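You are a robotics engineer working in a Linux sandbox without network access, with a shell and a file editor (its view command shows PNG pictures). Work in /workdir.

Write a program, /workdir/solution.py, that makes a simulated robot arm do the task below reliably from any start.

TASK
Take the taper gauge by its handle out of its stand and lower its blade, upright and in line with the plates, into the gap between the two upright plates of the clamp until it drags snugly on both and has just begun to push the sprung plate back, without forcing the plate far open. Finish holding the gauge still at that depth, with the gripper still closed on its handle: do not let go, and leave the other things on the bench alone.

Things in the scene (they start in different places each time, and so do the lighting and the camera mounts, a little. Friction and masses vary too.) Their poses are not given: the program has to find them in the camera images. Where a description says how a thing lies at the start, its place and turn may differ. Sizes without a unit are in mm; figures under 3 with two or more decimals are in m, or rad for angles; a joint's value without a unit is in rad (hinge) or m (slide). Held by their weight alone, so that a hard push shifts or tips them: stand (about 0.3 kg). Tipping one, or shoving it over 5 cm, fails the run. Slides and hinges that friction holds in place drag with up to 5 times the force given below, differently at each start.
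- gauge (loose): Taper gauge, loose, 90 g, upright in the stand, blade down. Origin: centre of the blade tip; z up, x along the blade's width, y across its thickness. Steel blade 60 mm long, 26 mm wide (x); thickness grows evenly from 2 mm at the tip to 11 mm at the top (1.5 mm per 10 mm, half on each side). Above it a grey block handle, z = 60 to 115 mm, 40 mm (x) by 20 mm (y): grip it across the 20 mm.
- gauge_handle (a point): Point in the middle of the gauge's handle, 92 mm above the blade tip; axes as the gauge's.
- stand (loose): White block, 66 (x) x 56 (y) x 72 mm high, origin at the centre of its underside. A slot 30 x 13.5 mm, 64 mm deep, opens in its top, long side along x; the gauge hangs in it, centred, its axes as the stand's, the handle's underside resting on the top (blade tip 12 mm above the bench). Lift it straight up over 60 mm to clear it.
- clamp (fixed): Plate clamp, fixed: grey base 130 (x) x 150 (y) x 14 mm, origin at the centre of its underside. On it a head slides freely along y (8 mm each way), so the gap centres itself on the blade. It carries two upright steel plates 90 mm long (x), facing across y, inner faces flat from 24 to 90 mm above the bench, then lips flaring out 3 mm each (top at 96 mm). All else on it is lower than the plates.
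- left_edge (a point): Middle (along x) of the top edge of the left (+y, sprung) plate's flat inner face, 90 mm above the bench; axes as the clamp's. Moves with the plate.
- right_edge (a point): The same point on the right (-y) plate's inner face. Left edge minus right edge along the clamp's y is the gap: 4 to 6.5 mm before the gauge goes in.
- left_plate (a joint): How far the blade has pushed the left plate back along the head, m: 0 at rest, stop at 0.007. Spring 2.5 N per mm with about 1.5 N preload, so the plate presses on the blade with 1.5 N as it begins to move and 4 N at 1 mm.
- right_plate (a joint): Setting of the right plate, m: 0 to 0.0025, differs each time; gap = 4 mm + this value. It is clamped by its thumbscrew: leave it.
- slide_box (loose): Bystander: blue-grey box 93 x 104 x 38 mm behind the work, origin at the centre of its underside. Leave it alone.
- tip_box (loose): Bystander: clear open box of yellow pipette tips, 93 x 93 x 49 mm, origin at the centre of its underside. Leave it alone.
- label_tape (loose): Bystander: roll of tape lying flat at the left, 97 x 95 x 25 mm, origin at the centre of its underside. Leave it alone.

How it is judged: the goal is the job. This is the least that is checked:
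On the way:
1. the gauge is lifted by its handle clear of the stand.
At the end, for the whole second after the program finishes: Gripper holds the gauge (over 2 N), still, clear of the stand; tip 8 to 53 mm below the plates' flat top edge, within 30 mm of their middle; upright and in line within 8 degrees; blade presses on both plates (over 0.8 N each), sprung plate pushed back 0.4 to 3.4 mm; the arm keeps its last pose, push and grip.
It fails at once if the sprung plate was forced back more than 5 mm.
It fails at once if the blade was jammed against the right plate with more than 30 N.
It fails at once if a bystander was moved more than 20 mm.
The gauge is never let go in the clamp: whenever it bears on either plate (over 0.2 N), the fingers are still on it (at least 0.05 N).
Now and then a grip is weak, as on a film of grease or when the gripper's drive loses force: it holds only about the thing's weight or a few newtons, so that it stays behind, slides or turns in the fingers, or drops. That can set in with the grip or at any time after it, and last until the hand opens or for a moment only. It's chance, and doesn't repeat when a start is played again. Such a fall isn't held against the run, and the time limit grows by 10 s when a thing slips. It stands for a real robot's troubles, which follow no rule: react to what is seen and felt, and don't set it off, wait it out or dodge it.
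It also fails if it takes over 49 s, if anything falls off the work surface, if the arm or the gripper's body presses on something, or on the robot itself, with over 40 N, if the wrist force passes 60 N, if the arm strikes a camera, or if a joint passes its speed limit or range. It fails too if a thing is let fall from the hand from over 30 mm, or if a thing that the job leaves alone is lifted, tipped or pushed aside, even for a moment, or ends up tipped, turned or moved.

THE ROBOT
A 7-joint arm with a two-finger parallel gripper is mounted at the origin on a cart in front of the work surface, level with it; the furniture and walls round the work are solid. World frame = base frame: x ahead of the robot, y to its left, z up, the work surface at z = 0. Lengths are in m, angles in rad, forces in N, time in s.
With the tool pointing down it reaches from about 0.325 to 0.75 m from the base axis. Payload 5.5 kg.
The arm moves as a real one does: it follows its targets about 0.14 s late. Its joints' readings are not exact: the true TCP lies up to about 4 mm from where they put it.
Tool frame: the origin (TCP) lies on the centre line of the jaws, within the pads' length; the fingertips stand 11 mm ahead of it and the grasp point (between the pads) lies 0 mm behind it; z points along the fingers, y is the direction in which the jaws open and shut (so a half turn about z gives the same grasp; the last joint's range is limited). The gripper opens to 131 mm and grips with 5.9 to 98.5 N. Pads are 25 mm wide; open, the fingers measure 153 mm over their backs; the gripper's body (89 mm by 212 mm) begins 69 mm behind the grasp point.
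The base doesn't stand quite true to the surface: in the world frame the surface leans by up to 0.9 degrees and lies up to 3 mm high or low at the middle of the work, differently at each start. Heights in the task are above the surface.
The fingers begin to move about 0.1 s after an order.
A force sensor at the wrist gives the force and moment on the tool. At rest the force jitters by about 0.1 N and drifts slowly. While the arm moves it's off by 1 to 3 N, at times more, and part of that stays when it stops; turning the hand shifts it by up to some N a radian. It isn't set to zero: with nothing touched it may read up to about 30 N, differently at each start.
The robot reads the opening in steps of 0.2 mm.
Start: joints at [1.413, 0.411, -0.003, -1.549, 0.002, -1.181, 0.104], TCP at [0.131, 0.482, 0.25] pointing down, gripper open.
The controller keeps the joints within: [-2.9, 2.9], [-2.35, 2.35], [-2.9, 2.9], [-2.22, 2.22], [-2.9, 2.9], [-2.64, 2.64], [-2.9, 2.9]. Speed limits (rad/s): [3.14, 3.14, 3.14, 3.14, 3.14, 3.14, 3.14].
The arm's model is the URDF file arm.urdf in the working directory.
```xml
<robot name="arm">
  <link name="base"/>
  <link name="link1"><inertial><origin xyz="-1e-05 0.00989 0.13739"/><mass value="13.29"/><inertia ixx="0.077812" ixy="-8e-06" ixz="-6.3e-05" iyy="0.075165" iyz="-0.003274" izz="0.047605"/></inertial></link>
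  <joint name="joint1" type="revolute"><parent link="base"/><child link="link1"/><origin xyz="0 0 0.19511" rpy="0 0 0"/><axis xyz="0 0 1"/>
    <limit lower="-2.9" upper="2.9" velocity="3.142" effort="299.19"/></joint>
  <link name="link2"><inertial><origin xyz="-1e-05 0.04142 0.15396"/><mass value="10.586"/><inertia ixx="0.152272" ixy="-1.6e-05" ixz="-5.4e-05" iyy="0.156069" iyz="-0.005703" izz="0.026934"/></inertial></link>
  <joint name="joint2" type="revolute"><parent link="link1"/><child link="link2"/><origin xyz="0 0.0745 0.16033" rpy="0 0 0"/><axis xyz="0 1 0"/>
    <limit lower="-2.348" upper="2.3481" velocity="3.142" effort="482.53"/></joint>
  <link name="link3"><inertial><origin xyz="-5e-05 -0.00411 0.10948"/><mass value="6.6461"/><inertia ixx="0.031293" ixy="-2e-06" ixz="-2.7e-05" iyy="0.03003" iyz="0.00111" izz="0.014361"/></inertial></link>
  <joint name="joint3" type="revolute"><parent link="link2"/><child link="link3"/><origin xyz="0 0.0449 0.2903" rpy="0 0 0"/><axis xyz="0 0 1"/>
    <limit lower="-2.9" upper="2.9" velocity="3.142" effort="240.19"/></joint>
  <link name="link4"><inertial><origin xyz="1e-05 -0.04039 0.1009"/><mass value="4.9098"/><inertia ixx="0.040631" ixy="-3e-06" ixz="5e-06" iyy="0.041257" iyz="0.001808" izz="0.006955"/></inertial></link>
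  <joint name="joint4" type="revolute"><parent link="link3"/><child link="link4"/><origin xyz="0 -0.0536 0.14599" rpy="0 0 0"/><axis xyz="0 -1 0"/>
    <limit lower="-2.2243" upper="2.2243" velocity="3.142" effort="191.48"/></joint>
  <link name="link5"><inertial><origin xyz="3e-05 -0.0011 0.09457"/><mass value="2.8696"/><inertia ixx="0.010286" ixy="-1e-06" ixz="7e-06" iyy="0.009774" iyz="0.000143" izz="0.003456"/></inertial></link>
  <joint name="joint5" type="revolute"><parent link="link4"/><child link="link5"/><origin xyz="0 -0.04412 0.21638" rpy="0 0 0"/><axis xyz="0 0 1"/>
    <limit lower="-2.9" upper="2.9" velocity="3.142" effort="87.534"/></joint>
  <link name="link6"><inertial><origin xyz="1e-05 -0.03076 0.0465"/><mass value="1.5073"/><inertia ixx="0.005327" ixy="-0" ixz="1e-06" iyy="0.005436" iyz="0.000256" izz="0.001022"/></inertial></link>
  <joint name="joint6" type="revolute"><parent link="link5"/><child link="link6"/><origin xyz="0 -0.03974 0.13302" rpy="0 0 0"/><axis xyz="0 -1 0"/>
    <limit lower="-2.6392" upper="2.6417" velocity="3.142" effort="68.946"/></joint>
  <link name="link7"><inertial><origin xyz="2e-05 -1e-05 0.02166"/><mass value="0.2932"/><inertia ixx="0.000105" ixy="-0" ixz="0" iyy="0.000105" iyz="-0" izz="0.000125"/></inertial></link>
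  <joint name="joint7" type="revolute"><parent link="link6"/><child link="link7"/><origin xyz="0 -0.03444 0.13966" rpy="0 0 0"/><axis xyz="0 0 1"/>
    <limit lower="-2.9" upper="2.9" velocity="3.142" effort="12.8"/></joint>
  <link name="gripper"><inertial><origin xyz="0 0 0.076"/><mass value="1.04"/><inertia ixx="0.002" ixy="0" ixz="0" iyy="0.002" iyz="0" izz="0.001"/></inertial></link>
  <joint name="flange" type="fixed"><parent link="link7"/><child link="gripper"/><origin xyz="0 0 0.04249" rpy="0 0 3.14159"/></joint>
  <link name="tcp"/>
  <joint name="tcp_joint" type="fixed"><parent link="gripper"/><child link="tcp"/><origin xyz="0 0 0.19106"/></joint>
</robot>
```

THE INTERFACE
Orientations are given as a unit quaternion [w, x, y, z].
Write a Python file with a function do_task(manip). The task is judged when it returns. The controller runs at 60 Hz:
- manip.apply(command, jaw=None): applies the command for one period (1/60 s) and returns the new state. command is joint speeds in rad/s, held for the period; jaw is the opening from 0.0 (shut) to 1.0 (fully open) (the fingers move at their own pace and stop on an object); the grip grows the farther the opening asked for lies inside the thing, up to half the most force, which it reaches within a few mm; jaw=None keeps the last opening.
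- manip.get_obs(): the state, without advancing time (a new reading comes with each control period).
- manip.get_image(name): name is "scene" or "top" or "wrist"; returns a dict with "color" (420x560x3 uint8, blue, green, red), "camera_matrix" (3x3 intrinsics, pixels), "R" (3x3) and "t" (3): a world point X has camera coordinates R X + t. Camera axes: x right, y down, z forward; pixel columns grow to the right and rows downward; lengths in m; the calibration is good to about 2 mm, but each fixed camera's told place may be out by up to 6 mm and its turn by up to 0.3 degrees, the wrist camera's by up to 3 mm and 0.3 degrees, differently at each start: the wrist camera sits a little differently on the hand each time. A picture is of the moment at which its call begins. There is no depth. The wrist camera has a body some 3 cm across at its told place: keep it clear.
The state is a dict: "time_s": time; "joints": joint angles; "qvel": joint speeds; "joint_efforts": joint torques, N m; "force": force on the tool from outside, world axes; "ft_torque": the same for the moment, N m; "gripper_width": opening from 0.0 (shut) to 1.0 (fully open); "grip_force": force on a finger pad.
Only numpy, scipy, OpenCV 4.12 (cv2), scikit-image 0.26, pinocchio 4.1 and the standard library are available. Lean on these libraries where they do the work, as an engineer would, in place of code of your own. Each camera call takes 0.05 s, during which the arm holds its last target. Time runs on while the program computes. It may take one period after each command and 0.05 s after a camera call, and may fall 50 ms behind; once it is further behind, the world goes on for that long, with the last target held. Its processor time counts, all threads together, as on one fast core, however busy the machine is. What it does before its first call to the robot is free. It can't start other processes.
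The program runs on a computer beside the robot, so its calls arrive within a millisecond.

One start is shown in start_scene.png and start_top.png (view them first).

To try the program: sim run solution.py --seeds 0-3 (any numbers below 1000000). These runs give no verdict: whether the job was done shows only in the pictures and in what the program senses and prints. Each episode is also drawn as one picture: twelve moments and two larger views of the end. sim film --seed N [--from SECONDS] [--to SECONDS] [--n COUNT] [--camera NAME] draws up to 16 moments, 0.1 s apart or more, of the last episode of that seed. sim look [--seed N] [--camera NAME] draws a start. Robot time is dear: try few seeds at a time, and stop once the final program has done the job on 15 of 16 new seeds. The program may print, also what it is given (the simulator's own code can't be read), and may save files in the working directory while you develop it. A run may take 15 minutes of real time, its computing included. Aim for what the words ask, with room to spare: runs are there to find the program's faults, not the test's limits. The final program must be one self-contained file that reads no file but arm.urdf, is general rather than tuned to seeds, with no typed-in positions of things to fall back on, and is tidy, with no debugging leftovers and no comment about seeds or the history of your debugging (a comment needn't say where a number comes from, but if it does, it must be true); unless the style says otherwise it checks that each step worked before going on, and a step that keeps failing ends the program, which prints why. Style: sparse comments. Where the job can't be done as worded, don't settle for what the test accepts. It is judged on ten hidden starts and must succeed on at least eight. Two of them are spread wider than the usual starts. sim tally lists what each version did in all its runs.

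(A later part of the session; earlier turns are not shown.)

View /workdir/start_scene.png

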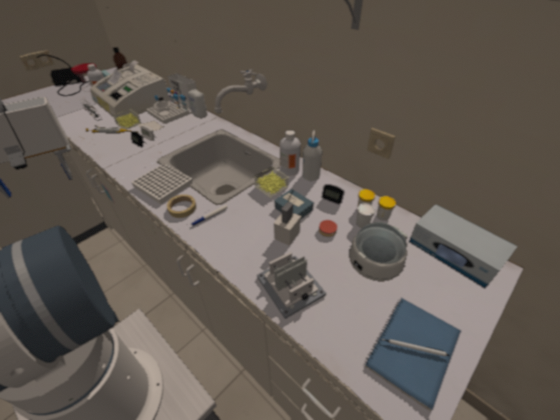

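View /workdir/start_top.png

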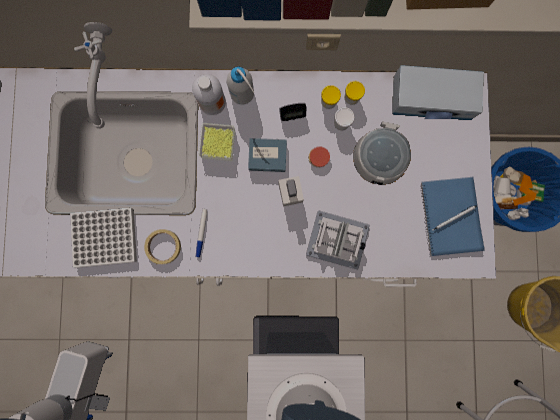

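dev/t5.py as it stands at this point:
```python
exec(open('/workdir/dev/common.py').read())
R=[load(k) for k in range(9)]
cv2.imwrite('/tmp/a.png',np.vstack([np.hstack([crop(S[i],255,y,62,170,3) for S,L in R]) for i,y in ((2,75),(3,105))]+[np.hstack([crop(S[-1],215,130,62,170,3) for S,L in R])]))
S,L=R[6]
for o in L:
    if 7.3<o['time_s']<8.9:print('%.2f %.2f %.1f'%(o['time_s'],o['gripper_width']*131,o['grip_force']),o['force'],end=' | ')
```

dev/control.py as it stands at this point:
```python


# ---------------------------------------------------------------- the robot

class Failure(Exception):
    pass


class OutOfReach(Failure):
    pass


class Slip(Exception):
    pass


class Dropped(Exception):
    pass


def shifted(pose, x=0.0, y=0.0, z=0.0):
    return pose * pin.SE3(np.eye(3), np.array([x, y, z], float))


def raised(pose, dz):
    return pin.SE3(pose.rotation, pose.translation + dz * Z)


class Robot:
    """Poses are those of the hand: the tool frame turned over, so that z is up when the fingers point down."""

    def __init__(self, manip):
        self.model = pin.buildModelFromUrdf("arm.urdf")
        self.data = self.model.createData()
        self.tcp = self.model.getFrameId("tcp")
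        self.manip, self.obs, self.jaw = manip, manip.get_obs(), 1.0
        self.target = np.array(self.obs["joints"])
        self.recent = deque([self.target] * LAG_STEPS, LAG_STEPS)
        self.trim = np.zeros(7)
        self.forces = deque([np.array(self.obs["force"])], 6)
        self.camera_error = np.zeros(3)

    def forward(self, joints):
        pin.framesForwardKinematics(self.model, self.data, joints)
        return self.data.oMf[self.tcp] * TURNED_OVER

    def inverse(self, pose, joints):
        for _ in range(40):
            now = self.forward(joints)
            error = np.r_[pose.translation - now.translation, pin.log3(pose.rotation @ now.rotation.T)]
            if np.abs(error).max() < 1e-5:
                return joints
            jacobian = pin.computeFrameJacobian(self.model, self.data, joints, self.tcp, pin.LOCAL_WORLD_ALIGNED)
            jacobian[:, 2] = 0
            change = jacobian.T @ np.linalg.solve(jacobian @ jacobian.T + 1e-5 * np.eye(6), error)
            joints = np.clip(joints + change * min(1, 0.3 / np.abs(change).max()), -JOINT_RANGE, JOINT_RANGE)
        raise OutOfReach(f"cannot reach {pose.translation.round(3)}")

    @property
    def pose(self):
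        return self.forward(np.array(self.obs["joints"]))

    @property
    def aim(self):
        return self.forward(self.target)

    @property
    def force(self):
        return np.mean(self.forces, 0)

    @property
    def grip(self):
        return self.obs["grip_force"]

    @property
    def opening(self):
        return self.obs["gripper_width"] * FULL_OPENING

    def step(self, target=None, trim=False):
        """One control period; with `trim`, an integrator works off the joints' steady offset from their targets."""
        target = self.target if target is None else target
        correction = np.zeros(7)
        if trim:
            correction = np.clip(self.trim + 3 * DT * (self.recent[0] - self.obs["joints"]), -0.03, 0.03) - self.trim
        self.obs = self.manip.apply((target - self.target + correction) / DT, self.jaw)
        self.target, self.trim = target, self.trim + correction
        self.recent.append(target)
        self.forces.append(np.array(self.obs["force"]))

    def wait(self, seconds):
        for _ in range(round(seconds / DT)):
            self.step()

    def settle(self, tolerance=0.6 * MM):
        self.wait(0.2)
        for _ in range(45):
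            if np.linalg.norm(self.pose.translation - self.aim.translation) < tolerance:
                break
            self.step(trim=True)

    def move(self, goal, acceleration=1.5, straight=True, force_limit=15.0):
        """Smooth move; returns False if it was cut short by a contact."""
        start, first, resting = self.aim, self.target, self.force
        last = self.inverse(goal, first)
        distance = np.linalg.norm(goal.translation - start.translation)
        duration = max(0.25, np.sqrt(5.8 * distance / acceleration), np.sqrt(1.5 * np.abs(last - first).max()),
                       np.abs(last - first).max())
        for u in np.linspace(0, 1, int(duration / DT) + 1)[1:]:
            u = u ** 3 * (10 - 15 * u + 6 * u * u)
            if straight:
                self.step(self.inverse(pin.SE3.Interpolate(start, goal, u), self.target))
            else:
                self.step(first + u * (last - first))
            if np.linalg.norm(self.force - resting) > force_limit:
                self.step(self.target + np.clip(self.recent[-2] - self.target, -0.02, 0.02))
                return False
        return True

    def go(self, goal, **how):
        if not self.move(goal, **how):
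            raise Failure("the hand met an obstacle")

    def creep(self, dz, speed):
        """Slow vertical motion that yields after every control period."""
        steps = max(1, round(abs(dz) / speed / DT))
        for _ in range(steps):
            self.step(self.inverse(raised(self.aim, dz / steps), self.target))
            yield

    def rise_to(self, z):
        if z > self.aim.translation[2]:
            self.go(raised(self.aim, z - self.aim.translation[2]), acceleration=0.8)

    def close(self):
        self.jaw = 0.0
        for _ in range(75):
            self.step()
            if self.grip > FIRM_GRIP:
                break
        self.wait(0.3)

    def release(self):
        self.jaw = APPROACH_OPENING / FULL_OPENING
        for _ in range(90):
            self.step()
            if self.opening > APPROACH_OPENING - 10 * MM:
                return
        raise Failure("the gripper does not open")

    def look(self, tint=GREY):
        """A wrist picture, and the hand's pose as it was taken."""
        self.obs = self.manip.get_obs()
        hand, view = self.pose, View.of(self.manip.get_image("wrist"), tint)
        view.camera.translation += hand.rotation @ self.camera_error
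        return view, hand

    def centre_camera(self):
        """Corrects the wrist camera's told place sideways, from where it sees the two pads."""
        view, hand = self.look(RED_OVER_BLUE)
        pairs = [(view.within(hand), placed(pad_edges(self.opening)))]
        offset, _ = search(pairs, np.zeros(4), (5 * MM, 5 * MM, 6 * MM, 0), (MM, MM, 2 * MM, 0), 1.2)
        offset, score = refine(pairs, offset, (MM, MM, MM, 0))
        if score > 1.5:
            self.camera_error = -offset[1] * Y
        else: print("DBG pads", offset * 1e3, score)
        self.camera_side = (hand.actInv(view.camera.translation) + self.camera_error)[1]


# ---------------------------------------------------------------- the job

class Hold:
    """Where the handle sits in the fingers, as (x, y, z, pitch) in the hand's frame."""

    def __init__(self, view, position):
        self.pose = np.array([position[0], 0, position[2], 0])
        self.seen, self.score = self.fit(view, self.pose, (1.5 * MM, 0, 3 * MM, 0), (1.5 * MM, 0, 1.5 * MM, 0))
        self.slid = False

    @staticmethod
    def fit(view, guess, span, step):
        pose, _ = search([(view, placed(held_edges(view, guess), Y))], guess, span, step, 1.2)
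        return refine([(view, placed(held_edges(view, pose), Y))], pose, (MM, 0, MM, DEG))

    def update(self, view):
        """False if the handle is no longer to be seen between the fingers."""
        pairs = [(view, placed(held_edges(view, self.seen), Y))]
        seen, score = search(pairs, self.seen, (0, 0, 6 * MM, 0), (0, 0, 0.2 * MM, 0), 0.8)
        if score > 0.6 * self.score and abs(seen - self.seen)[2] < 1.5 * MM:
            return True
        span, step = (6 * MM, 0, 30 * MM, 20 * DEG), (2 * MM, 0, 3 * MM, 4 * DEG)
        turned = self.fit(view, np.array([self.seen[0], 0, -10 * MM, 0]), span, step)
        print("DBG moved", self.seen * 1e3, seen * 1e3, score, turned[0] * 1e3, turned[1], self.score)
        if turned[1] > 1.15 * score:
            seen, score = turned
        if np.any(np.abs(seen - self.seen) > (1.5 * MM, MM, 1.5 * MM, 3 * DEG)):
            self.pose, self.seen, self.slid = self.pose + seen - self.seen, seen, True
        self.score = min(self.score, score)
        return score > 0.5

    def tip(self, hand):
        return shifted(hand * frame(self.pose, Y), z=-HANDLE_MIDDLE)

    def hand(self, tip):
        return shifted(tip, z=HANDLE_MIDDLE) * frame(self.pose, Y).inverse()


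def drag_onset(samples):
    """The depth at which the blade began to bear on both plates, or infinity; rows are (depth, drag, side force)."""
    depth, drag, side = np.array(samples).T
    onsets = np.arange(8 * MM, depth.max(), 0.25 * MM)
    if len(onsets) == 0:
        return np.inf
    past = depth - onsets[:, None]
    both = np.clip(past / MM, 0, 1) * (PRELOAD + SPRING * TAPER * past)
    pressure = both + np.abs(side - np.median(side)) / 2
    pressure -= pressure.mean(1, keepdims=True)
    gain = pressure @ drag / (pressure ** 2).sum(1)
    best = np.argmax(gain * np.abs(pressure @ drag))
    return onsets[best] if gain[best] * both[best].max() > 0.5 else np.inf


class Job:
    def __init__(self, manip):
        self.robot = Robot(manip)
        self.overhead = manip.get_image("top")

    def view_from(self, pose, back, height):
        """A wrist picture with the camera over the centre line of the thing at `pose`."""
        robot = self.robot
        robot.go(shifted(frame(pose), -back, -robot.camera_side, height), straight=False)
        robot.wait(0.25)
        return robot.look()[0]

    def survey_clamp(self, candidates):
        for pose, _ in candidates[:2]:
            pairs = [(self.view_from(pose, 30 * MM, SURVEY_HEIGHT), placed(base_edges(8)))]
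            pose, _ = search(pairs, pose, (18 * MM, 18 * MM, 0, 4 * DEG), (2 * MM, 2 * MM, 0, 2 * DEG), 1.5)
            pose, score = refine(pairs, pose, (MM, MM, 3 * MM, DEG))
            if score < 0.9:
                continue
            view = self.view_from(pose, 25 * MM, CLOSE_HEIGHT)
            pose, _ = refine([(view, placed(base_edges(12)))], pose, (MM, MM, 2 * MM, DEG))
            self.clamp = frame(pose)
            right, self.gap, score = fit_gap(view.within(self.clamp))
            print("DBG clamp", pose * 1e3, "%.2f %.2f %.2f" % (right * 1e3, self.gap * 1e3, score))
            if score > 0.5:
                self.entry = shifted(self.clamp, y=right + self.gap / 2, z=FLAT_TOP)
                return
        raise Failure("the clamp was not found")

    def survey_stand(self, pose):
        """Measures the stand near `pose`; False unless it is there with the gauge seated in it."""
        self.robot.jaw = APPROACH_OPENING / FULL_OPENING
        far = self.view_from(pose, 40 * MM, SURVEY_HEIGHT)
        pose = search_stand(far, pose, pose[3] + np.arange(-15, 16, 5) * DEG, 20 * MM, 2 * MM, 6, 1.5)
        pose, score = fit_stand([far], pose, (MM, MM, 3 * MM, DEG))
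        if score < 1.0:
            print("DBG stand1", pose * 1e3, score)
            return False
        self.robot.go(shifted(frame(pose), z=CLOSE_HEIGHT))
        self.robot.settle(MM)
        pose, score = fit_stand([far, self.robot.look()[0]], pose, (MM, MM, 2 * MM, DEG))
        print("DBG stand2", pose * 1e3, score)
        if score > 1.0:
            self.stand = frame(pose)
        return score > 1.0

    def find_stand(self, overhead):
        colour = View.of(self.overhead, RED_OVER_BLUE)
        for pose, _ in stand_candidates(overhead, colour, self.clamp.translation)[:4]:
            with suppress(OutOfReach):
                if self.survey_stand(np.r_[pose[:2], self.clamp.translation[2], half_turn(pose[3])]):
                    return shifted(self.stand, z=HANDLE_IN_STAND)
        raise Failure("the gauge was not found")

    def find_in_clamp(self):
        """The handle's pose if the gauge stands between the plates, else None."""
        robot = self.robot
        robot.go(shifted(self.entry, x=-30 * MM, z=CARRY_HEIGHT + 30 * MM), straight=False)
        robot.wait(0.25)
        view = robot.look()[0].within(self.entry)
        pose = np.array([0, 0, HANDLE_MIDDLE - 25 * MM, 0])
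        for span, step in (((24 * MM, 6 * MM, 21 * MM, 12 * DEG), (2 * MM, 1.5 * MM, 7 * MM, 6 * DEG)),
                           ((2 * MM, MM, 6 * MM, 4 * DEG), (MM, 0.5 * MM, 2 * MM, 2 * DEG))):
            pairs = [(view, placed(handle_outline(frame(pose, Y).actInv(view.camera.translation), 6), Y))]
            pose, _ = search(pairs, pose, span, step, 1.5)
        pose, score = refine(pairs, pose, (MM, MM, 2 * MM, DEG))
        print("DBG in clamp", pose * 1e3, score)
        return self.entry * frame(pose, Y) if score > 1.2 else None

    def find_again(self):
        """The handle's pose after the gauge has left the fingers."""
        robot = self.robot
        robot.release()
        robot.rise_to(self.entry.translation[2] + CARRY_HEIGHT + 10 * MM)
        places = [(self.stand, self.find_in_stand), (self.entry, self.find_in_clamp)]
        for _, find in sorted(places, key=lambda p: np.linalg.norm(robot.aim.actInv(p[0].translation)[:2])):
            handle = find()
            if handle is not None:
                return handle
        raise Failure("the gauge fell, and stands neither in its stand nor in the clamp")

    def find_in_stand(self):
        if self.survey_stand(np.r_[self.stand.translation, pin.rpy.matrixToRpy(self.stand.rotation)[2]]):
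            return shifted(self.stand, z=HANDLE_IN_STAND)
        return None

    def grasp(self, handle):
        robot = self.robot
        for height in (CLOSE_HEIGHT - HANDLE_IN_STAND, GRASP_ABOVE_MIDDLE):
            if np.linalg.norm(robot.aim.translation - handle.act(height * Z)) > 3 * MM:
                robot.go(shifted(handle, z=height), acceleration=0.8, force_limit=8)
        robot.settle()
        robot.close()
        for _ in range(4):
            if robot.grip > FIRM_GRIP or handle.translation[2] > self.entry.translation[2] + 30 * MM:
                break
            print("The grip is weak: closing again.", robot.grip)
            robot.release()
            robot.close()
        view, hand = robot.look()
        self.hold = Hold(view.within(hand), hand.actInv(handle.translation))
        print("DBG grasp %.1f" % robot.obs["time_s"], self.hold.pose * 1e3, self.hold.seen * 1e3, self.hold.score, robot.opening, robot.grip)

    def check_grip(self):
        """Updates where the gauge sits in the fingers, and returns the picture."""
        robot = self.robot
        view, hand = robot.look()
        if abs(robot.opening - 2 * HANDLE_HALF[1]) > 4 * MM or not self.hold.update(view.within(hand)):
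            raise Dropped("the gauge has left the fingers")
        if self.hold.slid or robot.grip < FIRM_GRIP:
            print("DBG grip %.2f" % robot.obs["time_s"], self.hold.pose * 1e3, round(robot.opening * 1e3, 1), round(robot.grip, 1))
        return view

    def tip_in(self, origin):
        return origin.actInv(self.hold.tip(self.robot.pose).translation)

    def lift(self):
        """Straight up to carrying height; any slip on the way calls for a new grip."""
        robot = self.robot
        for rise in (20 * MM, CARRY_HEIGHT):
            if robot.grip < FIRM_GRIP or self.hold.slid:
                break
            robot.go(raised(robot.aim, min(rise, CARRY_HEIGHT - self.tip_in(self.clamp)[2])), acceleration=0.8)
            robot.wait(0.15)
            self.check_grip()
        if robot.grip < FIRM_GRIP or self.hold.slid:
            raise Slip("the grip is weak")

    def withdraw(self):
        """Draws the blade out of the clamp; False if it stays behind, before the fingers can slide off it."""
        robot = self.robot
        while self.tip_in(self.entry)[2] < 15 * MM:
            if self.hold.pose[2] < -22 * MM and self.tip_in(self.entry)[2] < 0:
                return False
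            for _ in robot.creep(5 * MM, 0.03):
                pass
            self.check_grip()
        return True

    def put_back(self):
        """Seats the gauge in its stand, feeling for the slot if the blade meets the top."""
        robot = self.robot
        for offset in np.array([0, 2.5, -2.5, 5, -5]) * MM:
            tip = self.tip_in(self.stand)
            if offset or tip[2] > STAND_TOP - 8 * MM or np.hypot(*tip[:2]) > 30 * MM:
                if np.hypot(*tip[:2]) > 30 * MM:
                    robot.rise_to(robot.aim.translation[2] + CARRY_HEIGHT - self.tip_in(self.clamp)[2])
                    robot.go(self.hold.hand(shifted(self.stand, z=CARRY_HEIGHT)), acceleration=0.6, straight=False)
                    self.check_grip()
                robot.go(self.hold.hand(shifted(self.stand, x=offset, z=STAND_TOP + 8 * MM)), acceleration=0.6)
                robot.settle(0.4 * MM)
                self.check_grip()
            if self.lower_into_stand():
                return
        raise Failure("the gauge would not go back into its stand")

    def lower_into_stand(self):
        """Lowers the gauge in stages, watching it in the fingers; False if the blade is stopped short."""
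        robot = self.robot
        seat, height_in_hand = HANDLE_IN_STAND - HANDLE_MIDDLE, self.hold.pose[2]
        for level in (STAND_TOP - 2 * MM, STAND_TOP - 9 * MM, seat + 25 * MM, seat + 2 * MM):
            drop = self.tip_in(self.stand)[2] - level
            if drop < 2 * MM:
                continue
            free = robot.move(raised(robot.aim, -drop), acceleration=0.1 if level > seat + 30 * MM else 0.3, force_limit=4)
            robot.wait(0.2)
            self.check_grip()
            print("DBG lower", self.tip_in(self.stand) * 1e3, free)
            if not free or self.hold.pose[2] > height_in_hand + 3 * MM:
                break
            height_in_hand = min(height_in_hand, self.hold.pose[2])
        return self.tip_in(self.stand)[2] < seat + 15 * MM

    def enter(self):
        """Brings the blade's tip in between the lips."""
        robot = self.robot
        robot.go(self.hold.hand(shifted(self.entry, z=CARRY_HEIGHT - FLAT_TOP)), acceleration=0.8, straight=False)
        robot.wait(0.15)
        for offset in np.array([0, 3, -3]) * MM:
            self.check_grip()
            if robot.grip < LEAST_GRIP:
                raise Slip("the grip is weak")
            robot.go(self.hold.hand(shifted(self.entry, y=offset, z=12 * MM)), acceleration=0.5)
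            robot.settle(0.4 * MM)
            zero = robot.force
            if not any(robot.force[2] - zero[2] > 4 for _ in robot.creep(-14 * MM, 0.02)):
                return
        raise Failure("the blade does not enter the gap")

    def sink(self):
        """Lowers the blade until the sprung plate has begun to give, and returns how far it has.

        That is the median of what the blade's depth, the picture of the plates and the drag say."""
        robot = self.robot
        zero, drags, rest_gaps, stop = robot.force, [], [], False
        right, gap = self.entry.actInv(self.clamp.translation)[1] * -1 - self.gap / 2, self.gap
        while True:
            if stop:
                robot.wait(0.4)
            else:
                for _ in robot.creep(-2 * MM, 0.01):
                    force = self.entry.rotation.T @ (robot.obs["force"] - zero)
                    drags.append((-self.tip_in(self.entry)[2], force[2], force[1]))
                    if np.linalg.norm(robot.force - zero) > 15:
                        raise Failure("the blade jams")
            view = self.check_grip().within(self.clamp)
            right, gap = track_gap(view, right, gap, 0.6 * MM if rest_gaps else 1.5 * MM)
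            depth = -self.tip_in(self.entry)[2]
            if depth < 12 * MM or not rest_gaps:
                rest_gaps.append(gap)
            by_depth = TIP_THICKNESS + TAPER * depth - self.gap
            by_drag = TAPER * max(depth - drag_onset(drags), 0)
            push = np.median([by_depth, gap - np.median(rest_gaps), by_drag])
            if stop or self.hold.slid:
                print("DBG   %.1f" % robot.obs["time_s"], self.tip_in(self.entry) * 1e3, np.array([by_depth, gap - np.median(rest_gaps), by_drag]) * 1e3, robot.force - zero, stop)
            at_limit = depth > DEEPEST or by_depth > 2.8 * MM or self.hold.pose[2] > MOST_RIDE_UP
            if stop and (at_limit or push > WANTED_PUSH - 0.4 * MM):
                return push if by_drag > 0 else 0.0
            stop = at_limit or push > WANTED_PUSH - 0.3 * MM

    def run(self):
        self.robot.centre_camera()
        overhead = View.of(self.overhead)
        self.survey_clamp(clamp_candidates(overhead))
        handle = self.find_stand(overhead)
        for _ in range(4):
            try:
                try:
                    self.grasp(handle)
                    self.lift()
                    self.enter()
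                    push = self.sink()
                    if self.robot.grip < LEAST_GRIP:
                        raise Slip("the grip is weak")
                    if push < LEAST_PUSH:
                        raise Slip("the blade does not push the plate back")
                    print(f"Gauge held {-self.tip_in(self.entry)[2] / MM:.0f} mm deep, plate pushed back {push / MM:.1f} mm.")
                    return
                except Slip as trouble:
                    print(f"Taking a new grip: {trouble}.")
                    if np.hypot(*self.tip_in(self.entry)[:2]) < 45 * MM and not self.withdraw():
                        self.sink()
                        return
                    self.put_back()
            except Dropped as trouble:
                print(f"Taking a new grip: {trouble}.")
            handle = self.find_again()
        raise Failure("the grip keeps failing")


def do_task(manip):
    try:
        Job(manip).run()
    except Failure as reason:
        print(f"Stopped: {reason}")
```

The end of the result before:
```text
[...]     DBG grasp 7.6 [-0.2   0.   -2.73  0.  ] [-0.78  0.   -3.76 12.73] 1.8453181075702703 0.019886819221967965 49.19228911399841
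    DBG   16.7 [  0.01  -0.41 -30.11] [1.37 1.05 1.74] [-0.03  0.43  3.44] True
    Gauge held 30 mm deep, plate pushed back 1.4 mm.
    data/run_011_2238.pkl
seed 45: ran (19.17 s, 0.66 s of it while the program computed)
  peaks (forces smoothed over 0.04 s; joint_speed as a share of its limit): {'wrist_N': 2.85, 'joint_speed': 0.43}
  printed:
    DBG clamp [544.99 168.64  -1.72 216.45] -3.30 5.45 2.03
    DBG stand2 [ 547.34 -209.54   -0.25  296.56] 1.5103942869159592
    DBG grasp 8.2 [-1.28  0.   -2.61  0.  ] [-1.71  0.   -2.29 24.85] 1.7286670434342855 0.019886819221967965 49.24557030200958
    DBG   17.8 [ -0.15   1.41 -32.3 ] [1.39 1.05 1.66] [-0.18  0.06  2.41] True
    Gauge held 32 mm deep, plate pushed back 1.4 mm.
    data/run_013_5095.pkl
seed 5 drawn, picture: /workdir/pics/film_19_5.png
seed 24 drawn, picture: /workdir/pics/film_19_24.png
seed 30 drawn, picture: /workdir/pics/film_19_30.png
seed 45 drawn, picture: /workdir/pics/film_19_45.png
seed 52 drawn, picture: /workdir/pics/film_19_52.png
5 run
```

```bash
cd /workdir; cat > dev/t10.py <<'E'
exec(open('/workdir/dev/common.py').read())
md=pin.buildModelFromUrdf('arm.urdf');d=md.createData()
def hand(q):
    pin.framesForwardKinematics(md,d,q);return d.oMf[md.getFrameId('tcp')]*TURNED_OVER
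for k in map(int,sys.argv[1:]):
    S,L=load(k);E=hand(L[-1]['joints']);print(k)
    for o in L[-460::14]:
        print('%.2f'%o['time_s'],E.actInv(hand(o['joints']).translation)*1e3,(o['joints']-L[-1]['joints'])[[0,2,4,6]]*1e3,o['force']-L[-330]['force'])
E
python3 dev/t10.py 9 10
```

View /workdir/pics/film_19_24.png

```text
9
9.33 [-19.23 161.07 -37.62] [ 328.28   -5.34   -4.14 1155.42] [ 0.96  0.87 -0.45]
9.62 [-17.11 161.59 -29.51] [ 328.28   -5.26   -4.05 1155.42] [ 0.19  0.56 -0.97]
9.85 [-17.78 161.57 -20.5 ] [ 328.2    -5.14   -3.94 1155.42] [ 0.05  0.86 -2.64]
10.08 [-16.37 161.7   20.34] [ 328.35   -5.45   -4.72 1155.42] [ 1.5   1.11 -1.33]
10.32 [-15.33 161.93  54.83] [ 328.39   -5.71   -4.76 1155.42] [-0.39  1.12  0.31]
10.60 [-16.58 161.77  58.15] [ 328.3    -5.56   -4.65 1155.42] [ 0.26  0.64 -0.87]
10.83 [-15.19 160.25  59.11] [ 324.09   -5.07   -4.43 1120.84] [ 0.68  2.5  -1.56]
11.07 [ -8.24 134.33  61.86] [270.75  -5.3   -4.52 930.13] [-0.67  2.38 -0.75]
11.30 [-1.02 85.16 61.63] [172.69  -5.43  -4.61 590.3 ] [-1.07  0.7  -1.46]
11.53 [ 1.19 33.42 61.34] [ 72.27  -5.66  -4.71 245.65] [ 0.32 -0.29  0.01]
11.77 [ 0.    3.12 61.13] [14.12 -5.71 -4.72 45.55] [-0.32 -0.46 -2.01]
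12.05 [-0.76 -2.61 59.61] [ 2.68 -5.4  -4.59  1.05] [-0.68  0.47 -0.91]
12.28 [-0.25 -3.62 57.07] [ 1.05 -5.5  -4.62 -0.45] [-1.19  1.58 -0.45]
12.52 [-1.39 -3.9  42.28] [ 0.08 -5.28 -4.56 -0.59] [-0.    0.99 -2.14]
12.75 [-1.07 -4.03 40.43] [ 0.03 -5.32 -4.62 -0.61] [-0.21  0.61 -0.86]
12.98 [-1.42 -4.   40.09] [ 0.03 -5.35 -4.63 -0.61] [-0.23  0.75 -0.92]
13.22 [-1.47 -3.98 40.03] [ 0.04 -5.34 -4.63 -0.61] [-0.3   0.74 -0.9 ]
13.45 [-0.91 -1.86 39.62] [ 0.15 -2.87 -2.18 -0.61] [ 0.08  0.19 -1.  ]
13.68 [ 0.13 -0.69 38.53] [ 0.03 -1.13 -0.84 -0.61] [-0.37  0.68 -1.23]
13.92 [ 0.03 -0.31 33.54] [ 0.05 -0.68 -0.42 -0.61] [-0.86  0.89 -0.37]
14.15 [-0.05 -0.39 28.47] [ 0.01 -0.69 -0.52 -0.59] [-0.31  0.6  -0.17]
14.43 [-0.14 -0.4  24.48] [-0.02 -0.67 -0.52 -0.59] [-0.01  0.44 -0.86]
14.72 [-0.17 -0.21 22.19] [-0.03 -0.68  0.12 -0.59] [-0.23  0.55 -0.79]
15.00 [-0.16 -0.22 19.97] [-0.01 -0.68  0.09 -0.59] [-0.26  0.41 -0.8 ]
15.28 [-0.13 -0.25 17.74] [-0.01 -0.68  0.07 -0.59] [ 0.09  0.42 -0.43]
15.57 [-0.1  -0.27 15.47] [-0.02 -0.68  0.06 -0.59] [-0.21  0.23 -0.66]
15.90 [ 0.07  0.04 12.69] [-0.04 -0.03  0.04 -0.13] [-0.05 -0.27 -0.11]
16.18 [ 0.04  0.07 10.38] [-0.02  0.02  0.07 -0.09] [-0.25  0.2   0.09]
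16.47 [0.02 0.06 8.15] [-0.01  0.02  0.06 -0.07] [0.05 0.25 0.45]
16.75 [0.02 0.04 5.95] [-0.   -0.    0.04 -0.05] [-0.57  0.21  1.04]
17.03 [0.03 0.01 3.73] [-0.   -0.01  0.02 -0.03] [-0.25  0.49  1.44]
17.32 [ 0.04 -0.    1.45] [-0.01 -0.01  0.01 -0.01] [-0.41  0.56  1.86]
17.60 [-0.   -0.    0.02] [-0. -0.  0. -0.] [-0.28  0.42  1.99]
10
8.74 [ -0.82 178.45 -51.91] [298.77  -1.    -3.68 381.18] [-0.61 -0.85  2.44]
9.03 [ -2.23 177.75 -51.71] [298.75  -0.79  -3.56 381.19] [ 0.41 -0.65 -0.16]
9.26 [  0.01 178.99 -33.13] [298.89  -1.14  -3.71 381.19] [-0.29 -0.36  3.18]
9.54 [ -0.96 177.88 -31.68] [298.73  -1.78  -3.59 381.19] [-0.25 -1.06  0.97]
9.78 [ -1.17 177.73 -11.2 ] [298.67  -1.88  -3.51 381.19] [-2.11 -1.75  1.17]
10.01 [  0.33 178.41  34.38] [298.82  -2.17  -4.33 381.19] [-1.48 -2.07  2.62]
10.24 [  0.17 178.4   55.69] [298.83  -2.18  -4.27 381.19] [-0.99 -0.9   1.62]
10.53 [ -0.56 177.97  56.04] [298.77  -2.13  -4.22 381.18] [-0.63 -1.04  1.32]
10.76 [  2.34 162.64  57.06] [273.16  -1.66  -4.08 342.14] [-0.65 -0.22  1.93]
10.99 [  8.02 106.62  57.53] [182.48  -2.09  -4.22 230.19] [-1.23 -0.75 -0.27]
11.22 [ 6.88 40.48 58.08] [73.42 -2.72 -4.39 95.48] [-0.77 -0.65  0.59]
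11.46 [ 2.18  2.93 58.07] [ 9.59 -2.94 -4.44 15.86] [-0.55 -1.92  2.7 ]
11.74 [ 0.47 -1.29 56.66] [ 2.14 -2.43 -4.28  0.8 ] [-0.39 -1.12  1.46]
11.97 [ 1.34 -1.6  54.35] [ 1.26 -2.5  -4.3   0.39] [ 0.33 -0.55  1.78]
12.21 [ 0.08 -2.32 40.52] [ 0.41 -2.32 -4.24  0.35] [-1.16 -1.93  0.81]
12.44 [ 0.66 -2.24 39.  ] [ 0.4  -2.39 -4.31  0.35] [-0.53 -1.26  1.41]
12.68 [ 0.13 -2.37 38.16] [ 0.39 -2.37 -4.3   0.35] [-0.62 -0.91  1.33]
12.91 [ 0.11 -2.56 38.07] [-0.16 -2.44 -3.84  0.35] [-0.53 -1.3   1.4 ]
13.14 [-0.24 -1.01 37.75] [-0.24 -1.25 -0.82  0.34] [-0.4  -0.53  1.37]
13.38 [ 0.17 -0.2  35.1 ] [-0.24 -0.22 -0.41  0.35] [-0.72 -0.96  1.28]
13.61 [-0.05  0.09 30.2 ] [-0.22  0.02  0.27  0.35] [-0.15 -0.75  1.44]
13.84 [-0.02  0.02 25.59] [-0.29  0.    0.24  0.35] [-0.88 -0.94  1.74]
14.12 [-0.07  0.01 22.14] [-0.27  0.03  0.2   0.35] [-0.69 -1.23  1.19]
14.41 [-0.06 -0.01 19.92] [-0.27  0.02  0.18  0.35] [-0.77 -1.54  1.67]
14.69 [-0.02 -0.01 17.68] [-0.27  0.02  0.16  0.35] [-0.59 -1.23  1.39]
14.97 [ 0.02 -0.01 15.41] [-0.27  0.03  0.16  0.06] [-0.6  -1.29  1.15]
15.31 [-0.01 -0.02 12.62] [-0.27  0.04  0.15 -0.01] [-0.68 -0.9   1.57]
15.59 [ 0.02 -0.02 10.39] [-0.27  0.06  0.15 -0.02] [-0.39 -1.27  2.02]
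15.88 [ 0.04 -0.01  8.17] [-0.26  0.07  0.14 -0.02] [-0.36 -1.2   2.81]
16.16 [ 0.03 -0.04  5.96] [-0.25  0.04  0.12 -0.02] [-0.51 -1.07  3.05]
16.44 [ 0.04 -0.05  3.73] [-0.24  0.05  0.11 -0.02] [-0.76 -0.82  3.56]
16.73 [ 0.05 -0.05  1.45] [-0.24  0.05  0.09 -0.02] [-0.21 -1.24  4.38]
17.01 [ 0.01 -0.08  0.02] [-0.24  0.05  0.07 -0.02] [-0.55 -1.09  4.35]
```

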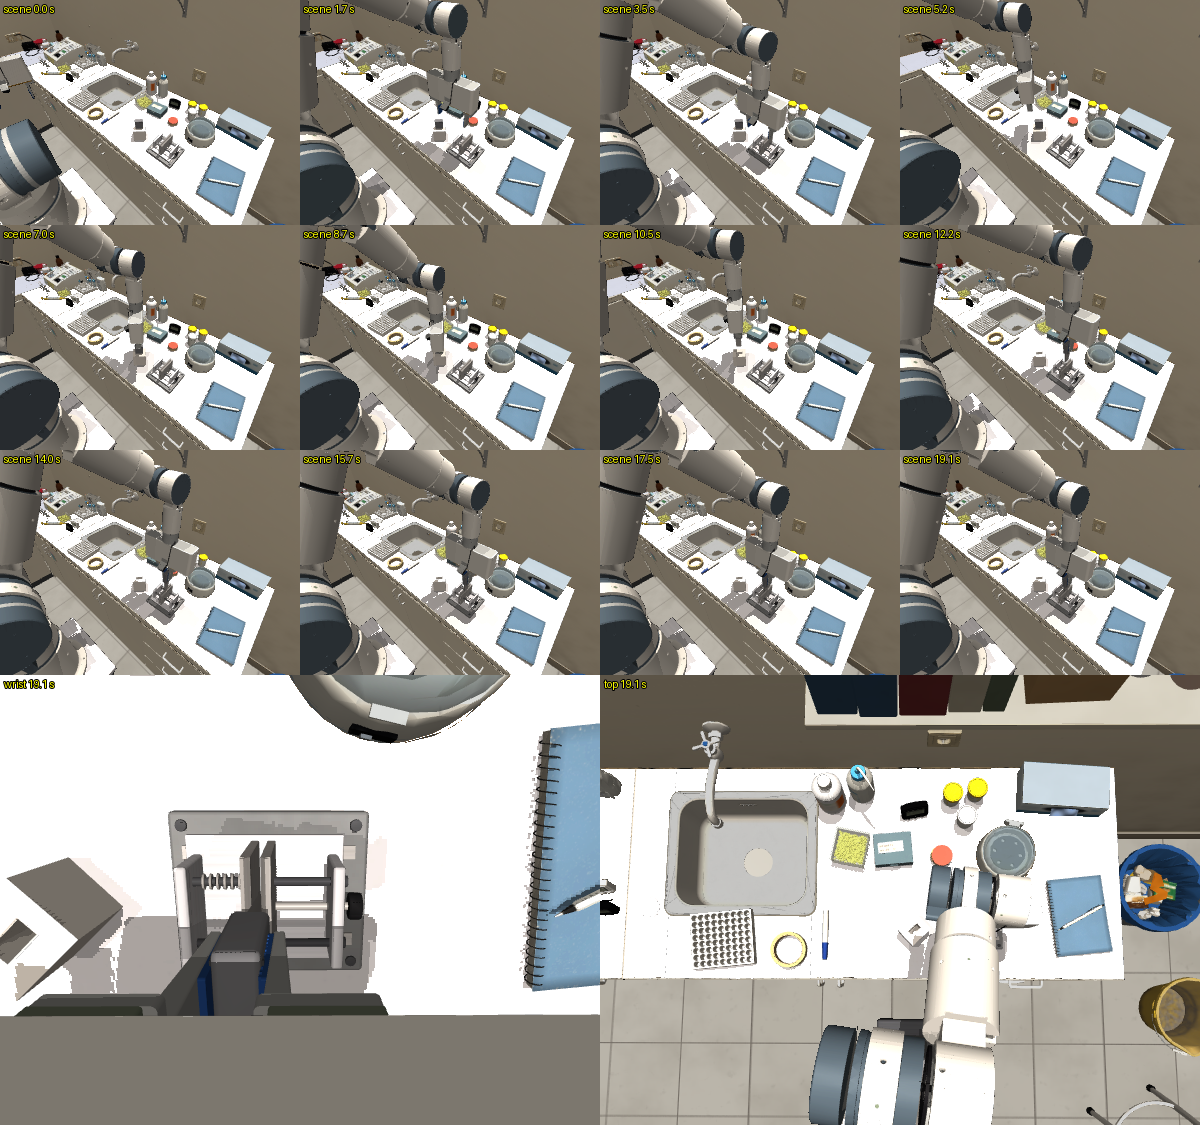

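```bash
cd /workdir; python3 - <<'E'
s=open('dev/control.py').read()
i=s.index("    def step(self");j=s.index("    def move(")
s=s[:i]+'''    def step(self, target=None, trim=0.0):
        """One control period; `trim` shifts the command without changing where the hand is meant to be."""
        target = self.target if target is None else target
        self.obs = self.manip.apply((target - self.target + trim) / DT, self.jaw)
        self.target = target
        self.recent.append(target)
        self.forces.append(np.array(self.obs["force"]))

    def wait(self, seconds):
        for _ in range(round(seconds / DT)):
            self.step()

    def settle(self):
        """Works off the hand's steady offset from its aim. The roll joints stick, so they are left out."""
        self.wait(0.3)
        error = self.aim.translation - self.pose.translation
        if np.linalg.norm(error) > 0.6 * MM:
            jacobian = self.jacobian(self.target) * np.c_[[1, 1, 1, 0.1, 0.1, 0.1]] * (1, 1, 0, 1, 0, 1, 1)
            trim = np.linalg.lstsq(jacobian, np.r_[np.clip(error, -8 * MM, 8 * MM), 0, 0, 0], rcond=None)[0]
            for _ in range(8):
                self.step(trim=0.8 * trim / 8)
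            self.wait(0.25)

'''+s[j:]
s=s.replace("        self.trim = np.zeros(7)\n","")
s=s.replace("jacobian = pin.computeFrameJacobian(self.model, self.data, joints, self.tcp, pin.LOCAL_WORLD_ALIGNED)\n","jacobian = self.jacobian(joints)\n")
s=s.replace('''    def inverse(''','''    def jacobian(self, joints):
        return pin.computeFrameJacobian(self.model, self.data, joints, self.tcp, pin.LOCAL_WORLD_ALIGNED)

    def inverse(''')
s=s.replace("settle(MM)","settle()").replace("settle(0.4 * MM)","settle()")
s=s.replace('''straight=False)
        robot.wait(0.15)
        for offset''','''straight=False)
        robot.settle()
        for offset''')
s=s.replace('''        right, gap = self.entry.actInv(self.clamp.translation)[1] * -1 - self.gap / 2, self.gap
''','''        right, gap = self.clamp.actInv(self.entry.translation)[1] - self.gap / 2, self.gap
''')
s=s.replace('''            if not any(robot.force[2] - zero[2] > 4 for _ in robot.creep(-14 * MM, 0.02)):
''','''            if not any(robot.force[2] - zero[2] > 4 for _ in robot.creep(-14 * MM, 0.02)):
                print("DBG entered", self.tip_in(self.entry) * 1e3)
''')
open('dev/control.py','w').write(s)
E
cat > dev/fault.py <<'E'

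# development only: opens the jaws a little for a few periods at a chosen stage
_check = Job.check_grip
_state = dict(done=False)
def _faulty(self):
    if not _state['done'] and hasattr(self, 'hold') and WHEN(self):
        _state['done'] = True
        r = self.robot; print('FAULT at', r.obs['time_s'])
        for i in range(STEPS):
            r.obs = r.manip.apply(np.zeros(7), OPEN / 131); print('   ', round(r.opening * 1e3, 1), round(r.grip, 1), end='')
        r.wait(.25); print()
    return _check(self)
Job.check_grip = _faulty
E
mk(){ cat dev/vision.py dev/control.py dev/fault.py dev/rec.py > dev/$1.py; echo "WHEN=lambda s: $2; STEPS=$3; OPEN=$4" | sed 's/; STEPS/\nSTEPS/' >> dev/$1.py; }
mk f1 "s.tip_in(s.stand)[2]>.1" 5 20.4
mk f2 "abs(s.tip_in(s.entry)[1])<.01 and s.tip_in(s.entry)[2]<-.004" 25 26
sim run dev/f1.py --seeds 7; sim run dev/f2.py --seeds 9
```

```text
seed 7: ran (20.32 s, 0.5 s of it while the program computed)
  peaks (forces smoothed over 0.04 s; joint_speed as a share of its limit): {'wrist_N': 18.13, 'joint_speed': 0.53}
  printed:
    DBG clamp [ 496.53  -69.26   -3.93 -190.71] -4.75 5.60 1.49
    DBG stand2 [522.46 160.41  -0.78  49.81] 1.9051791818847612
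    DBG grasp 7.6 [ 0.3  0.  -1.6  0. ] [ 0.43  0.    1.7  -0.65] 1.744291916537399 0.019886819221967965 38.420294523239136
    DBG moved [ 0.43  0.    1.7  -0.65] [ 0.43  0.   -1.9  -0.65] 1.5672020912210347 [ 1.19  0.   -0.41 11.63] 1.672381022226918 1.744291916537399
    DBG grip 8.20 [ 0.3  0.  -5.2  0. ] 19.9 38.3
    Taking a new grip: the grip is weak.
    DBG moved [ 0.43  0.   -1.9  -0.65] [ 0.43  0.    2.7  -0.65] 1.4421711186601125 [ 0.14  0.   -1.27 72.26] 1.762971882423165 1.5672020912210347
    DBG grip 8.93 [ 0.    0.   -4.57 72.91] 19.9 38.3
    DBG lower [-4.6   1.14 17.15] True
    DBG stand2 [520.7  160.94   0.42  62.13] 1.785900070001197
    DBG grasp 14.1 [ 0.32  0.   -1.42  0.  ] [-0.03  0.    0.43  4.25] 1.7245829285469474 0.019886819221967965 48.90915234482236
    FAULT at 15.5833
        19.9 48.9    19.9 48.9    19.9 48.9    19.9 48.9    19.9 48.9
    DBG moved [-0.03  0.    0.43  4.25] [-0.03  0.   -5.57  4.25] 0.9200143905094227 [  0.99   0.   -22.86  48.36] 1.922256833596899 1.7245829285469474
    DBG grip 15.92 [  1.34   0.   -24.71  44.11] 19.7 49.2
    Taking a new grip: the grip is weak.
    DBG grip 17.03 [  1.34   0.   -24.71  44.11] 19.7 49.2
    DBG grip 18.02 [  1.34   0.   -24.71  44.11] 19.7 49.2
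    DBG lower [ 1.32  0.41 70.25] True
    DBG grip 18.62 [  1.34   0.   -24.71  44.11] 19.7 49.3
    DBG lower [ 2.05  0.37 68.14] False
    Stopped: the hand met an obstacle
    data/run_014_2948.pkl
seed 7 drawn, picture: /workdir/pics/film_20_7.png
1 run
seed 9: ran (23.15 s, 0.42 s of it while the program computed)
  peaks (forces smoothed over 0.04 s; joint_speed as a share of its limit): {'wrist_N': 3.05, 'joint_speed': 0.53}
  printed:
    DBG clamp [492.07 -53.84  -1.51 191.95] -4.10 6.00 1.76
    DBG stand2 [597.14 108.49  -2.31 685.37] 1.4296747710704678
    DBG grasp 7.4 [ 0.09  0.   -1.16  0.  ] [-0.95  0.   -1.88 31.87] 1.6668631890264045 0.019886819221967965 49.24217998981476
    DBG entered [ 0.22 -0.6   0.04]
    FAULT at 13.2333
        19.9 49.2    19.9 49.2    19.9 49.2    19.9 49.2    19.9 49.2    19.9 49.2    20.7 0.0    22.2 0.0    23.3 0.0    24.2 0.0    24.6 0.0    25.0 0.0    25.4 0.0    25.4 0.0    25.7 0.0    25.9 0.0    25.9 0.0    25.9 0.0    25.9 0.0    25.9 0.0    25.9 0.0    25.9 0.0    25.9 0.0    26.1 0.0    26.1 0.0
    DBG moved [-0.95  0.   -1.88 31.87] [-0.95  0.   -7.48 31.87] 0.48568560692923984 [ -1.83   0.   -35.22  28.19] 1.4356233436869468 1.6668631890264045
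    DBG grip 13.90 [ -0.79   0.   -34.5   -3.68] 19.2 49.2
    DBG   13.9 [  0.12  -0.08 -39.78] [ 1.97 -0.6   0.  ] [-0.24  0.09  1.46] False
    DBG grip 14.15 [ -0.79   0.   -34.5   -3.68] 19.9 3.5
    DBG   14.2 [  0.21  -0.09 -40.57] [ 2.09 -1.2   0.35] [-0.38  0.41  2.24] False
    DBG moved [ -1.83   0.   -35.22  28.19] [ -1.83   0.   -32.62  28.19] 1.3932497494894531 [ -1.86   0.   -32.6   30.11] 1.3916003056507544 1.4356233436869468
    DBG grip 14.40 [ -0.79   0.   -31.9   -3.68] 19.9 3.4
    DBG   14.4 [  0.02  -0.04 -40.03] [ 2.  -1.8  4.8] [0.04 0.32 1.76] False
    DBG grip 14.85 [ -0.79   0.   -31.9   -3.68] 19.9 3.4
    DBG   14.8 [  0.01   0.23 -41.31] [ 2.2  -1.95  5.  ] [-0.21  0.13  1.89] True
    Taking a new grip: the grip is weak.
    DBG moved [ -1.83   0.   -32.62  28.19] [ -1.83   0.   -30.42  28.19] 1.4384055401177058 [ -1.75   0.   -30.17  33.39] 1.4571558666464623 1.3932497494894531
    DBG grip 15.10 [ -0.79   0.   -29.7   -3.68] 19.9 3.4
    DBG   15.1 [  0.28   0.18 -39.62] [1.94 0.   0.  ] [-0.01  0.43  0.02] False
    DBG moved [ -1.83   0.   -30.42  28.19] [ -1.83   0.   -28.62  28.19] 1.4528186114916752 [ -1.51   0.   -28.04  28.64] 1.46747603569226 1.3932497494894531
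    DBG grip 15.35 [ -0.79   0.   -27.9   -3.68] 19.9 3.4
    DBG   15.3 [  0.05   0.24 -40.02] [2.   0.05 0.  ] [ 0.12  0.18 -0.12] False
    DBG moved [ -1.83   0.   -28.62  28.19] [ -1.83   0.   -26.62  28.19] 1.433744065545464 [ -1.5    0.   -25.77  37.69] 1.4634088994099552 1.3932497494894531
    DBG grip 15.60 [ -0.79   0.   -25.9   -3.68] 19.9 3.4
    DBG   15.6 [  0.05   0.24 -39.98] [2. 0. 0.] [-0.07  0.27  0.09] False
    DBG moved [ -1.83   0.   -26.62  28.19] [ -1.83   0.   -24.42  28.19] 1.4136522252714872 [ -1.56   0.   -23.76  36.33] 1.4251145605551776 1.3932497494894531
    DBG grip 15.85 [ -0.79   0.   -23.7   -3.68] 19.9 3.4
    DBG   15.8 [  0.04   0.25 -39.76] [1.96 0.   0.  ] [-0.04  0.18  0.35] False
    DBG moved [ -1.83   0.   -24.42  28.19] [ -1.83   0.   -22.42  28.19] 1.457584537853439 [ -1.8    0.   -22.16  33.32] 1.4679347522430548 1.3932497494894531
    DBG grip 16.10 [ -0.79   0.   -21.7   -3.68] 19.9 3.4
    DBG   16.1 [  0.02   0.25 -39.75] [1.96 0.2  0.  ] [-0.11  0.29  0.14] False
    DBG moved [ -1.83   0.   -22.42  28.19] [ -1.83   0.   -20.42  28.19] 1.47911992564816 [ -1.68   0.   -20.22  28.  ] 1.4782975548772932 1.3932497494894531
    DBG grip 16.35 [ -0.79   0.   -19.7   -3.68] 19.9 3.4
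    DBG   16.4 [  0.     0.25 -39.74] [1.96 0.1  0.  ] [-0.05  0.25  0.11] False
    DBG moved [ -1.83   0.   -20.42  28.19] [ -1.83   0.   -18.22  28.19] 1.4615596256814338 [ -1.48   0.   -17.81  26.81] 1.4764321163827587 1.3932497494894531
    DBG grip 16.60 [ -0.79   0.   -17.5   -3.68] 19.9 3.4
    DBG   16.6 [ -0.01   0.25 -39.52] [1.93 0.1  0.  ] [ 0.12  0.07 -0.08] False
    DBG moved [ -1.83   0.   -18.22  28.19] [ -1.83   0.   -16.22  28.19] 1.4788081973819585 [ -1.55   0.   -16.25  30.18] 1.3368634641059427 1.3932497494894531
    DBG grip 16.85 [ -0.79   0.   -15.5   -3.68] 19.9 3.4
    DBG   16.9 [ -0.03   0.25 -39.51] [1.93 0.15 0.  ] [-0.05 -0.03  0.1 ] False
    DBG moved [ -1.83   0.   -16.22  28.19] [ -1.83   0.   -14.42  28.19] 1.4609072806194148 [ -1.53   0.   -13.97  30.73] 1.350210690151215 1.3932497494894531
    DBG grip 17.10 [ -0.79   0.   -13.7   -3.68] 19.9 3.4
    DBG   17.1 [ -0.05   0.25 -39.7 ] [1.95 0.15 0.  ] [-0.01 -0.04 -0.09] False
    DBG moved [ -1.83   0.   -14.42  28.19] [ -1.83   0.   -12.62  28.19] 1.3100357457100147 [ -1.55   0.   -11.95  33.43] 1.3341582147856306 1.3932497494894531
    DBG grip 17.35 [ -0.79   0.   -11.9   -3.68] 19.9 3.4
    DBG   17.4 [ -0.07   0.26 -39.89] [1.98 0.1  0.  ] [ 0.01 -0.21 -0.2 ] False
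    DBG moved [ -1.83   0.   -12.62  28.19] [ -1.83   0.   -10.62  28.19] 1.318176177433426 [ -1.52   0.   -10.12  36.11] 1.3365475441692514 1.3100357457100147
    DBG grip 17.60 [-0.79  0.   -9.9  -3.68] 19.9 3.4
    DBG   17.6 [ -0.08   0.26 -39.87] [1.98 0.1  0.  ] [ 0.09 -0.12  0.2 ] False
    DBG moved [ -1.83   0.   -10.62  28.19] [-1.83  0.   -8.82 28.19] 1.294304822837009 [-1.56  0.   -8.33 28.23] 1.2940807335737825 1.3100357457100147
    DBG grip 17.85 [-0.79  0.   -8.1  -3.68] 19.9 3.4
    DBG   17.9 [ -0.1    0.27 -40.06] [2.01 0.2  0.  ] [0.04 0.02 0.19] False
    DBG moved [-1.83  0.   -8.82 28.19] [-1.83  0.   -6.62 28.19] 1.2785975522976807 [-1.53  0.   -5.89 34.32] 1.299681667933149 1.294304822837009
    DBG grip 18.10 [-0.79  0.   -5.9  -3.68] 19.9 3.4
    DBG   18.1 [ -0.12   0.27 -39.85] [1.98 0.15 0.  ] [ 0.09 -0.04  0.08] False
    DBG moved [-1.83  0.   -6.62 28.19] [-1.83  0.   -4.42 28.19] 1.2911725378235988 [-1.48  0.   -3.73 29.12] 1.3187454452366048 1.2785975522976807
    DBG grip 18.35 [-0.79  0.   -3.7  -3.68] 19.9 3.4
    DBG   18.4 [ -0.13   0.28 -39.64] [1.95 0.1  0.  ] [-0.06  0.13  0.28] False
    DBG moved [-1.83  0.   -4.42 28.19] [-1.83  0.   -2.22 28.19] 1.2636052759456124 [-1.41  0.   -1.28 27.91] 1.2761373084435854 1.2785975522976807
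    DBG grip 18.60 [-0.79  0.   -1.5  -3.68] 19.9 3.4
    DBG   18.6 [ -0.15   0.28 -39.43] [ 1.91 -0.05  0.  ] [0.01 0.12 0.03] False
    DBG moved [-1.83  0.   -2.22 28.19] [-1.83  0.   -0.22 28.19] 1.2531728397800894 [-1.41  0.    0.66 28.13] 1.2640599378980841 1.2636052759456124
    DBG grip 18.85 [-0.79  0.    0.5  -3.68] 19.9 3.4
    DBG   18.9 [ -0.17   0.29 -39.42] [ 1.91 -0.1   0.  ] [-0.04  0.05  0.14] False
    DBG moved [-1.83  0.   -0.22 28.19] [-1.83  0.    1.98 28.19] 1.2426469099300763 [-1.38  0.    2.73 27.68] 1.2646332922229602 1.2531728397800894
    DBG grip 19.10 [-0.79  0.    2.7  -3.68] 19.9 3.4
    DBG   19.1 [ -0.18   0.3  -39.21] [1.88 0.   0.  ] [-0.05 -0.06  0.16] False
    DBG moved [-1.83  0.    1.98 28.19] [-1.83  0.    3.78 28.19] 1.2261018721745862 [-1.44  0.    4.38 32.43] 1.2449943846037306 1.2426469099300763
    DBG grip 19.35 [-0.79  0.    4.5  -3.68] 19.9 3.4
    DBG   19.4 [ -0.2    0.3  -39.39] [1.91 0.   0.  ] [0.21 0.12 0.19] False
    DBG moved [-1.83  0.    3.78 28.19] [-1.83  0.    5.78 28.19] 1.206287343617622 [-1.43  0.    6.39 31.14] 1.2314599690868338 1.2261018721745862
    DBG grip 19.60 [-0.79  0.    6.5  -3.68] 19.9 3.4
    DBG   19.6 [ -0.21   0.31 -39.38] [1.91 0.05 0.  ] [ 0.01 -0.13  0.01] False
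    DBG grip 19.85 [-0.79  0.    6.5  -3.68] 19.9 3.4
    DBG   19.9 [ -0.42  -0.16 -41.29] [ 2.19 -0.05  0.  ] [0.19 0.39 0.22] False
    DBG moved [-1.83  0.    5.78 28.19] [-1.83  0.    8.78 28.19] 1.0703457644413485 [-1.15  0.   10.2  23.73] 1.1274091225644827 1.206287343617622
    DBG grip 20.10 [-0.79  0.    9.5  -3.68] 19.9 3.4
    DBG   20.1 [ -0.43  -0.07 -40.29] [ 2.04 -0.05  0.  ] [ 0.11  0.26 -0.29] False
    DBG moved [-1.83  0.    8.78 28.19] [-1.83  0.   11.38 28.19] 1.060432531758978 [-1.27  0.   12.48 27.55] 1.1099343894878213 1.0703457644413485
    DBG grip 20.35 [-0.79  0.   12.1  -3.68] 19.9 3.4
    DBG   20.4 [ -0.44   0.13 -39.72] [ 1.96 -0.15  0.  ] [ 0.06  0.35 -0.09] False
    DBG moved [-1.83  0.   11.38 28.19] [-1.83  0.   12.98 28.19] 1.019387425163593 [-1.18  0.   14.37 29.2 ] 1.107740808908014 1.060432531758978
    DBG grip 20.60 [-0.79  0.   13.7  -3.68] 19.9 3.4
    DBG   20.6 [ -0.44   0.12 -40.1 ] [ 2.01 -0.1   0.  ] [-0.02  0.06  0.05] False
    DBG moved [-1.83  0.   12.98 28.19] [-1.83  0.   15.38 28.19] 0.9904551364447719 [-1.24  0.   16.3  22.15] 1.0447070631354742 1.019387425163593
    DBG grip 20.85 [-0.79  0.   16.1  -3.68] 19.9 3.4
    DBG   20.9 [ -0.46   0.12 -39.68] [ 1.95 -0.1   0.  ] [0.15 0.13 0.02] False
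    DBG moved [-1.83  0.   15.38 28.19] [-1.83  0.   16.98 28.19] 0.9630659673867623 [-1.15  0.   17.77 37.67] 1.0096980707366596 0.9904551364447719
    DBG grip 21.10 [-0.79  0.   17.7  -3.68] 19.9 3.4
    DBG   21.1 [ -0.48   0.12 -40.07] [ 2.01 -0.25  0.  ] [ 0.16 -0.08  0.11] False
    DBG moved [-1.83  0.   16.98 28.19] [-1.83  0.   19.38 28.19] 0.9430040708397533 [-1.23  0.   20.36 22.08] 1.0066439126434312 0.9630659673867623
    DBG grip 21.35 [-0.79  0.   20.1  -3.68] 19.9 3.4
    DBG   21.4 [ -0.5    0.13 -39.66] [ 1.95 -0.25  0.  ] [-0.1  -0.02 -0.2 ] False
    DBG grip 21.80 [-0.79  0.   20.1  -3.68] 19.9 3.4
    DBG   21.8 [ -0.61   0.14 -40.97] [ 2.14 -0.25  0.  ] [-0.11  0.22 -0.1 ] True
    data/run_015_5047.pkl
seed 9 drawn, picture: /workdir/pics/film_21_9.png
1 run
```

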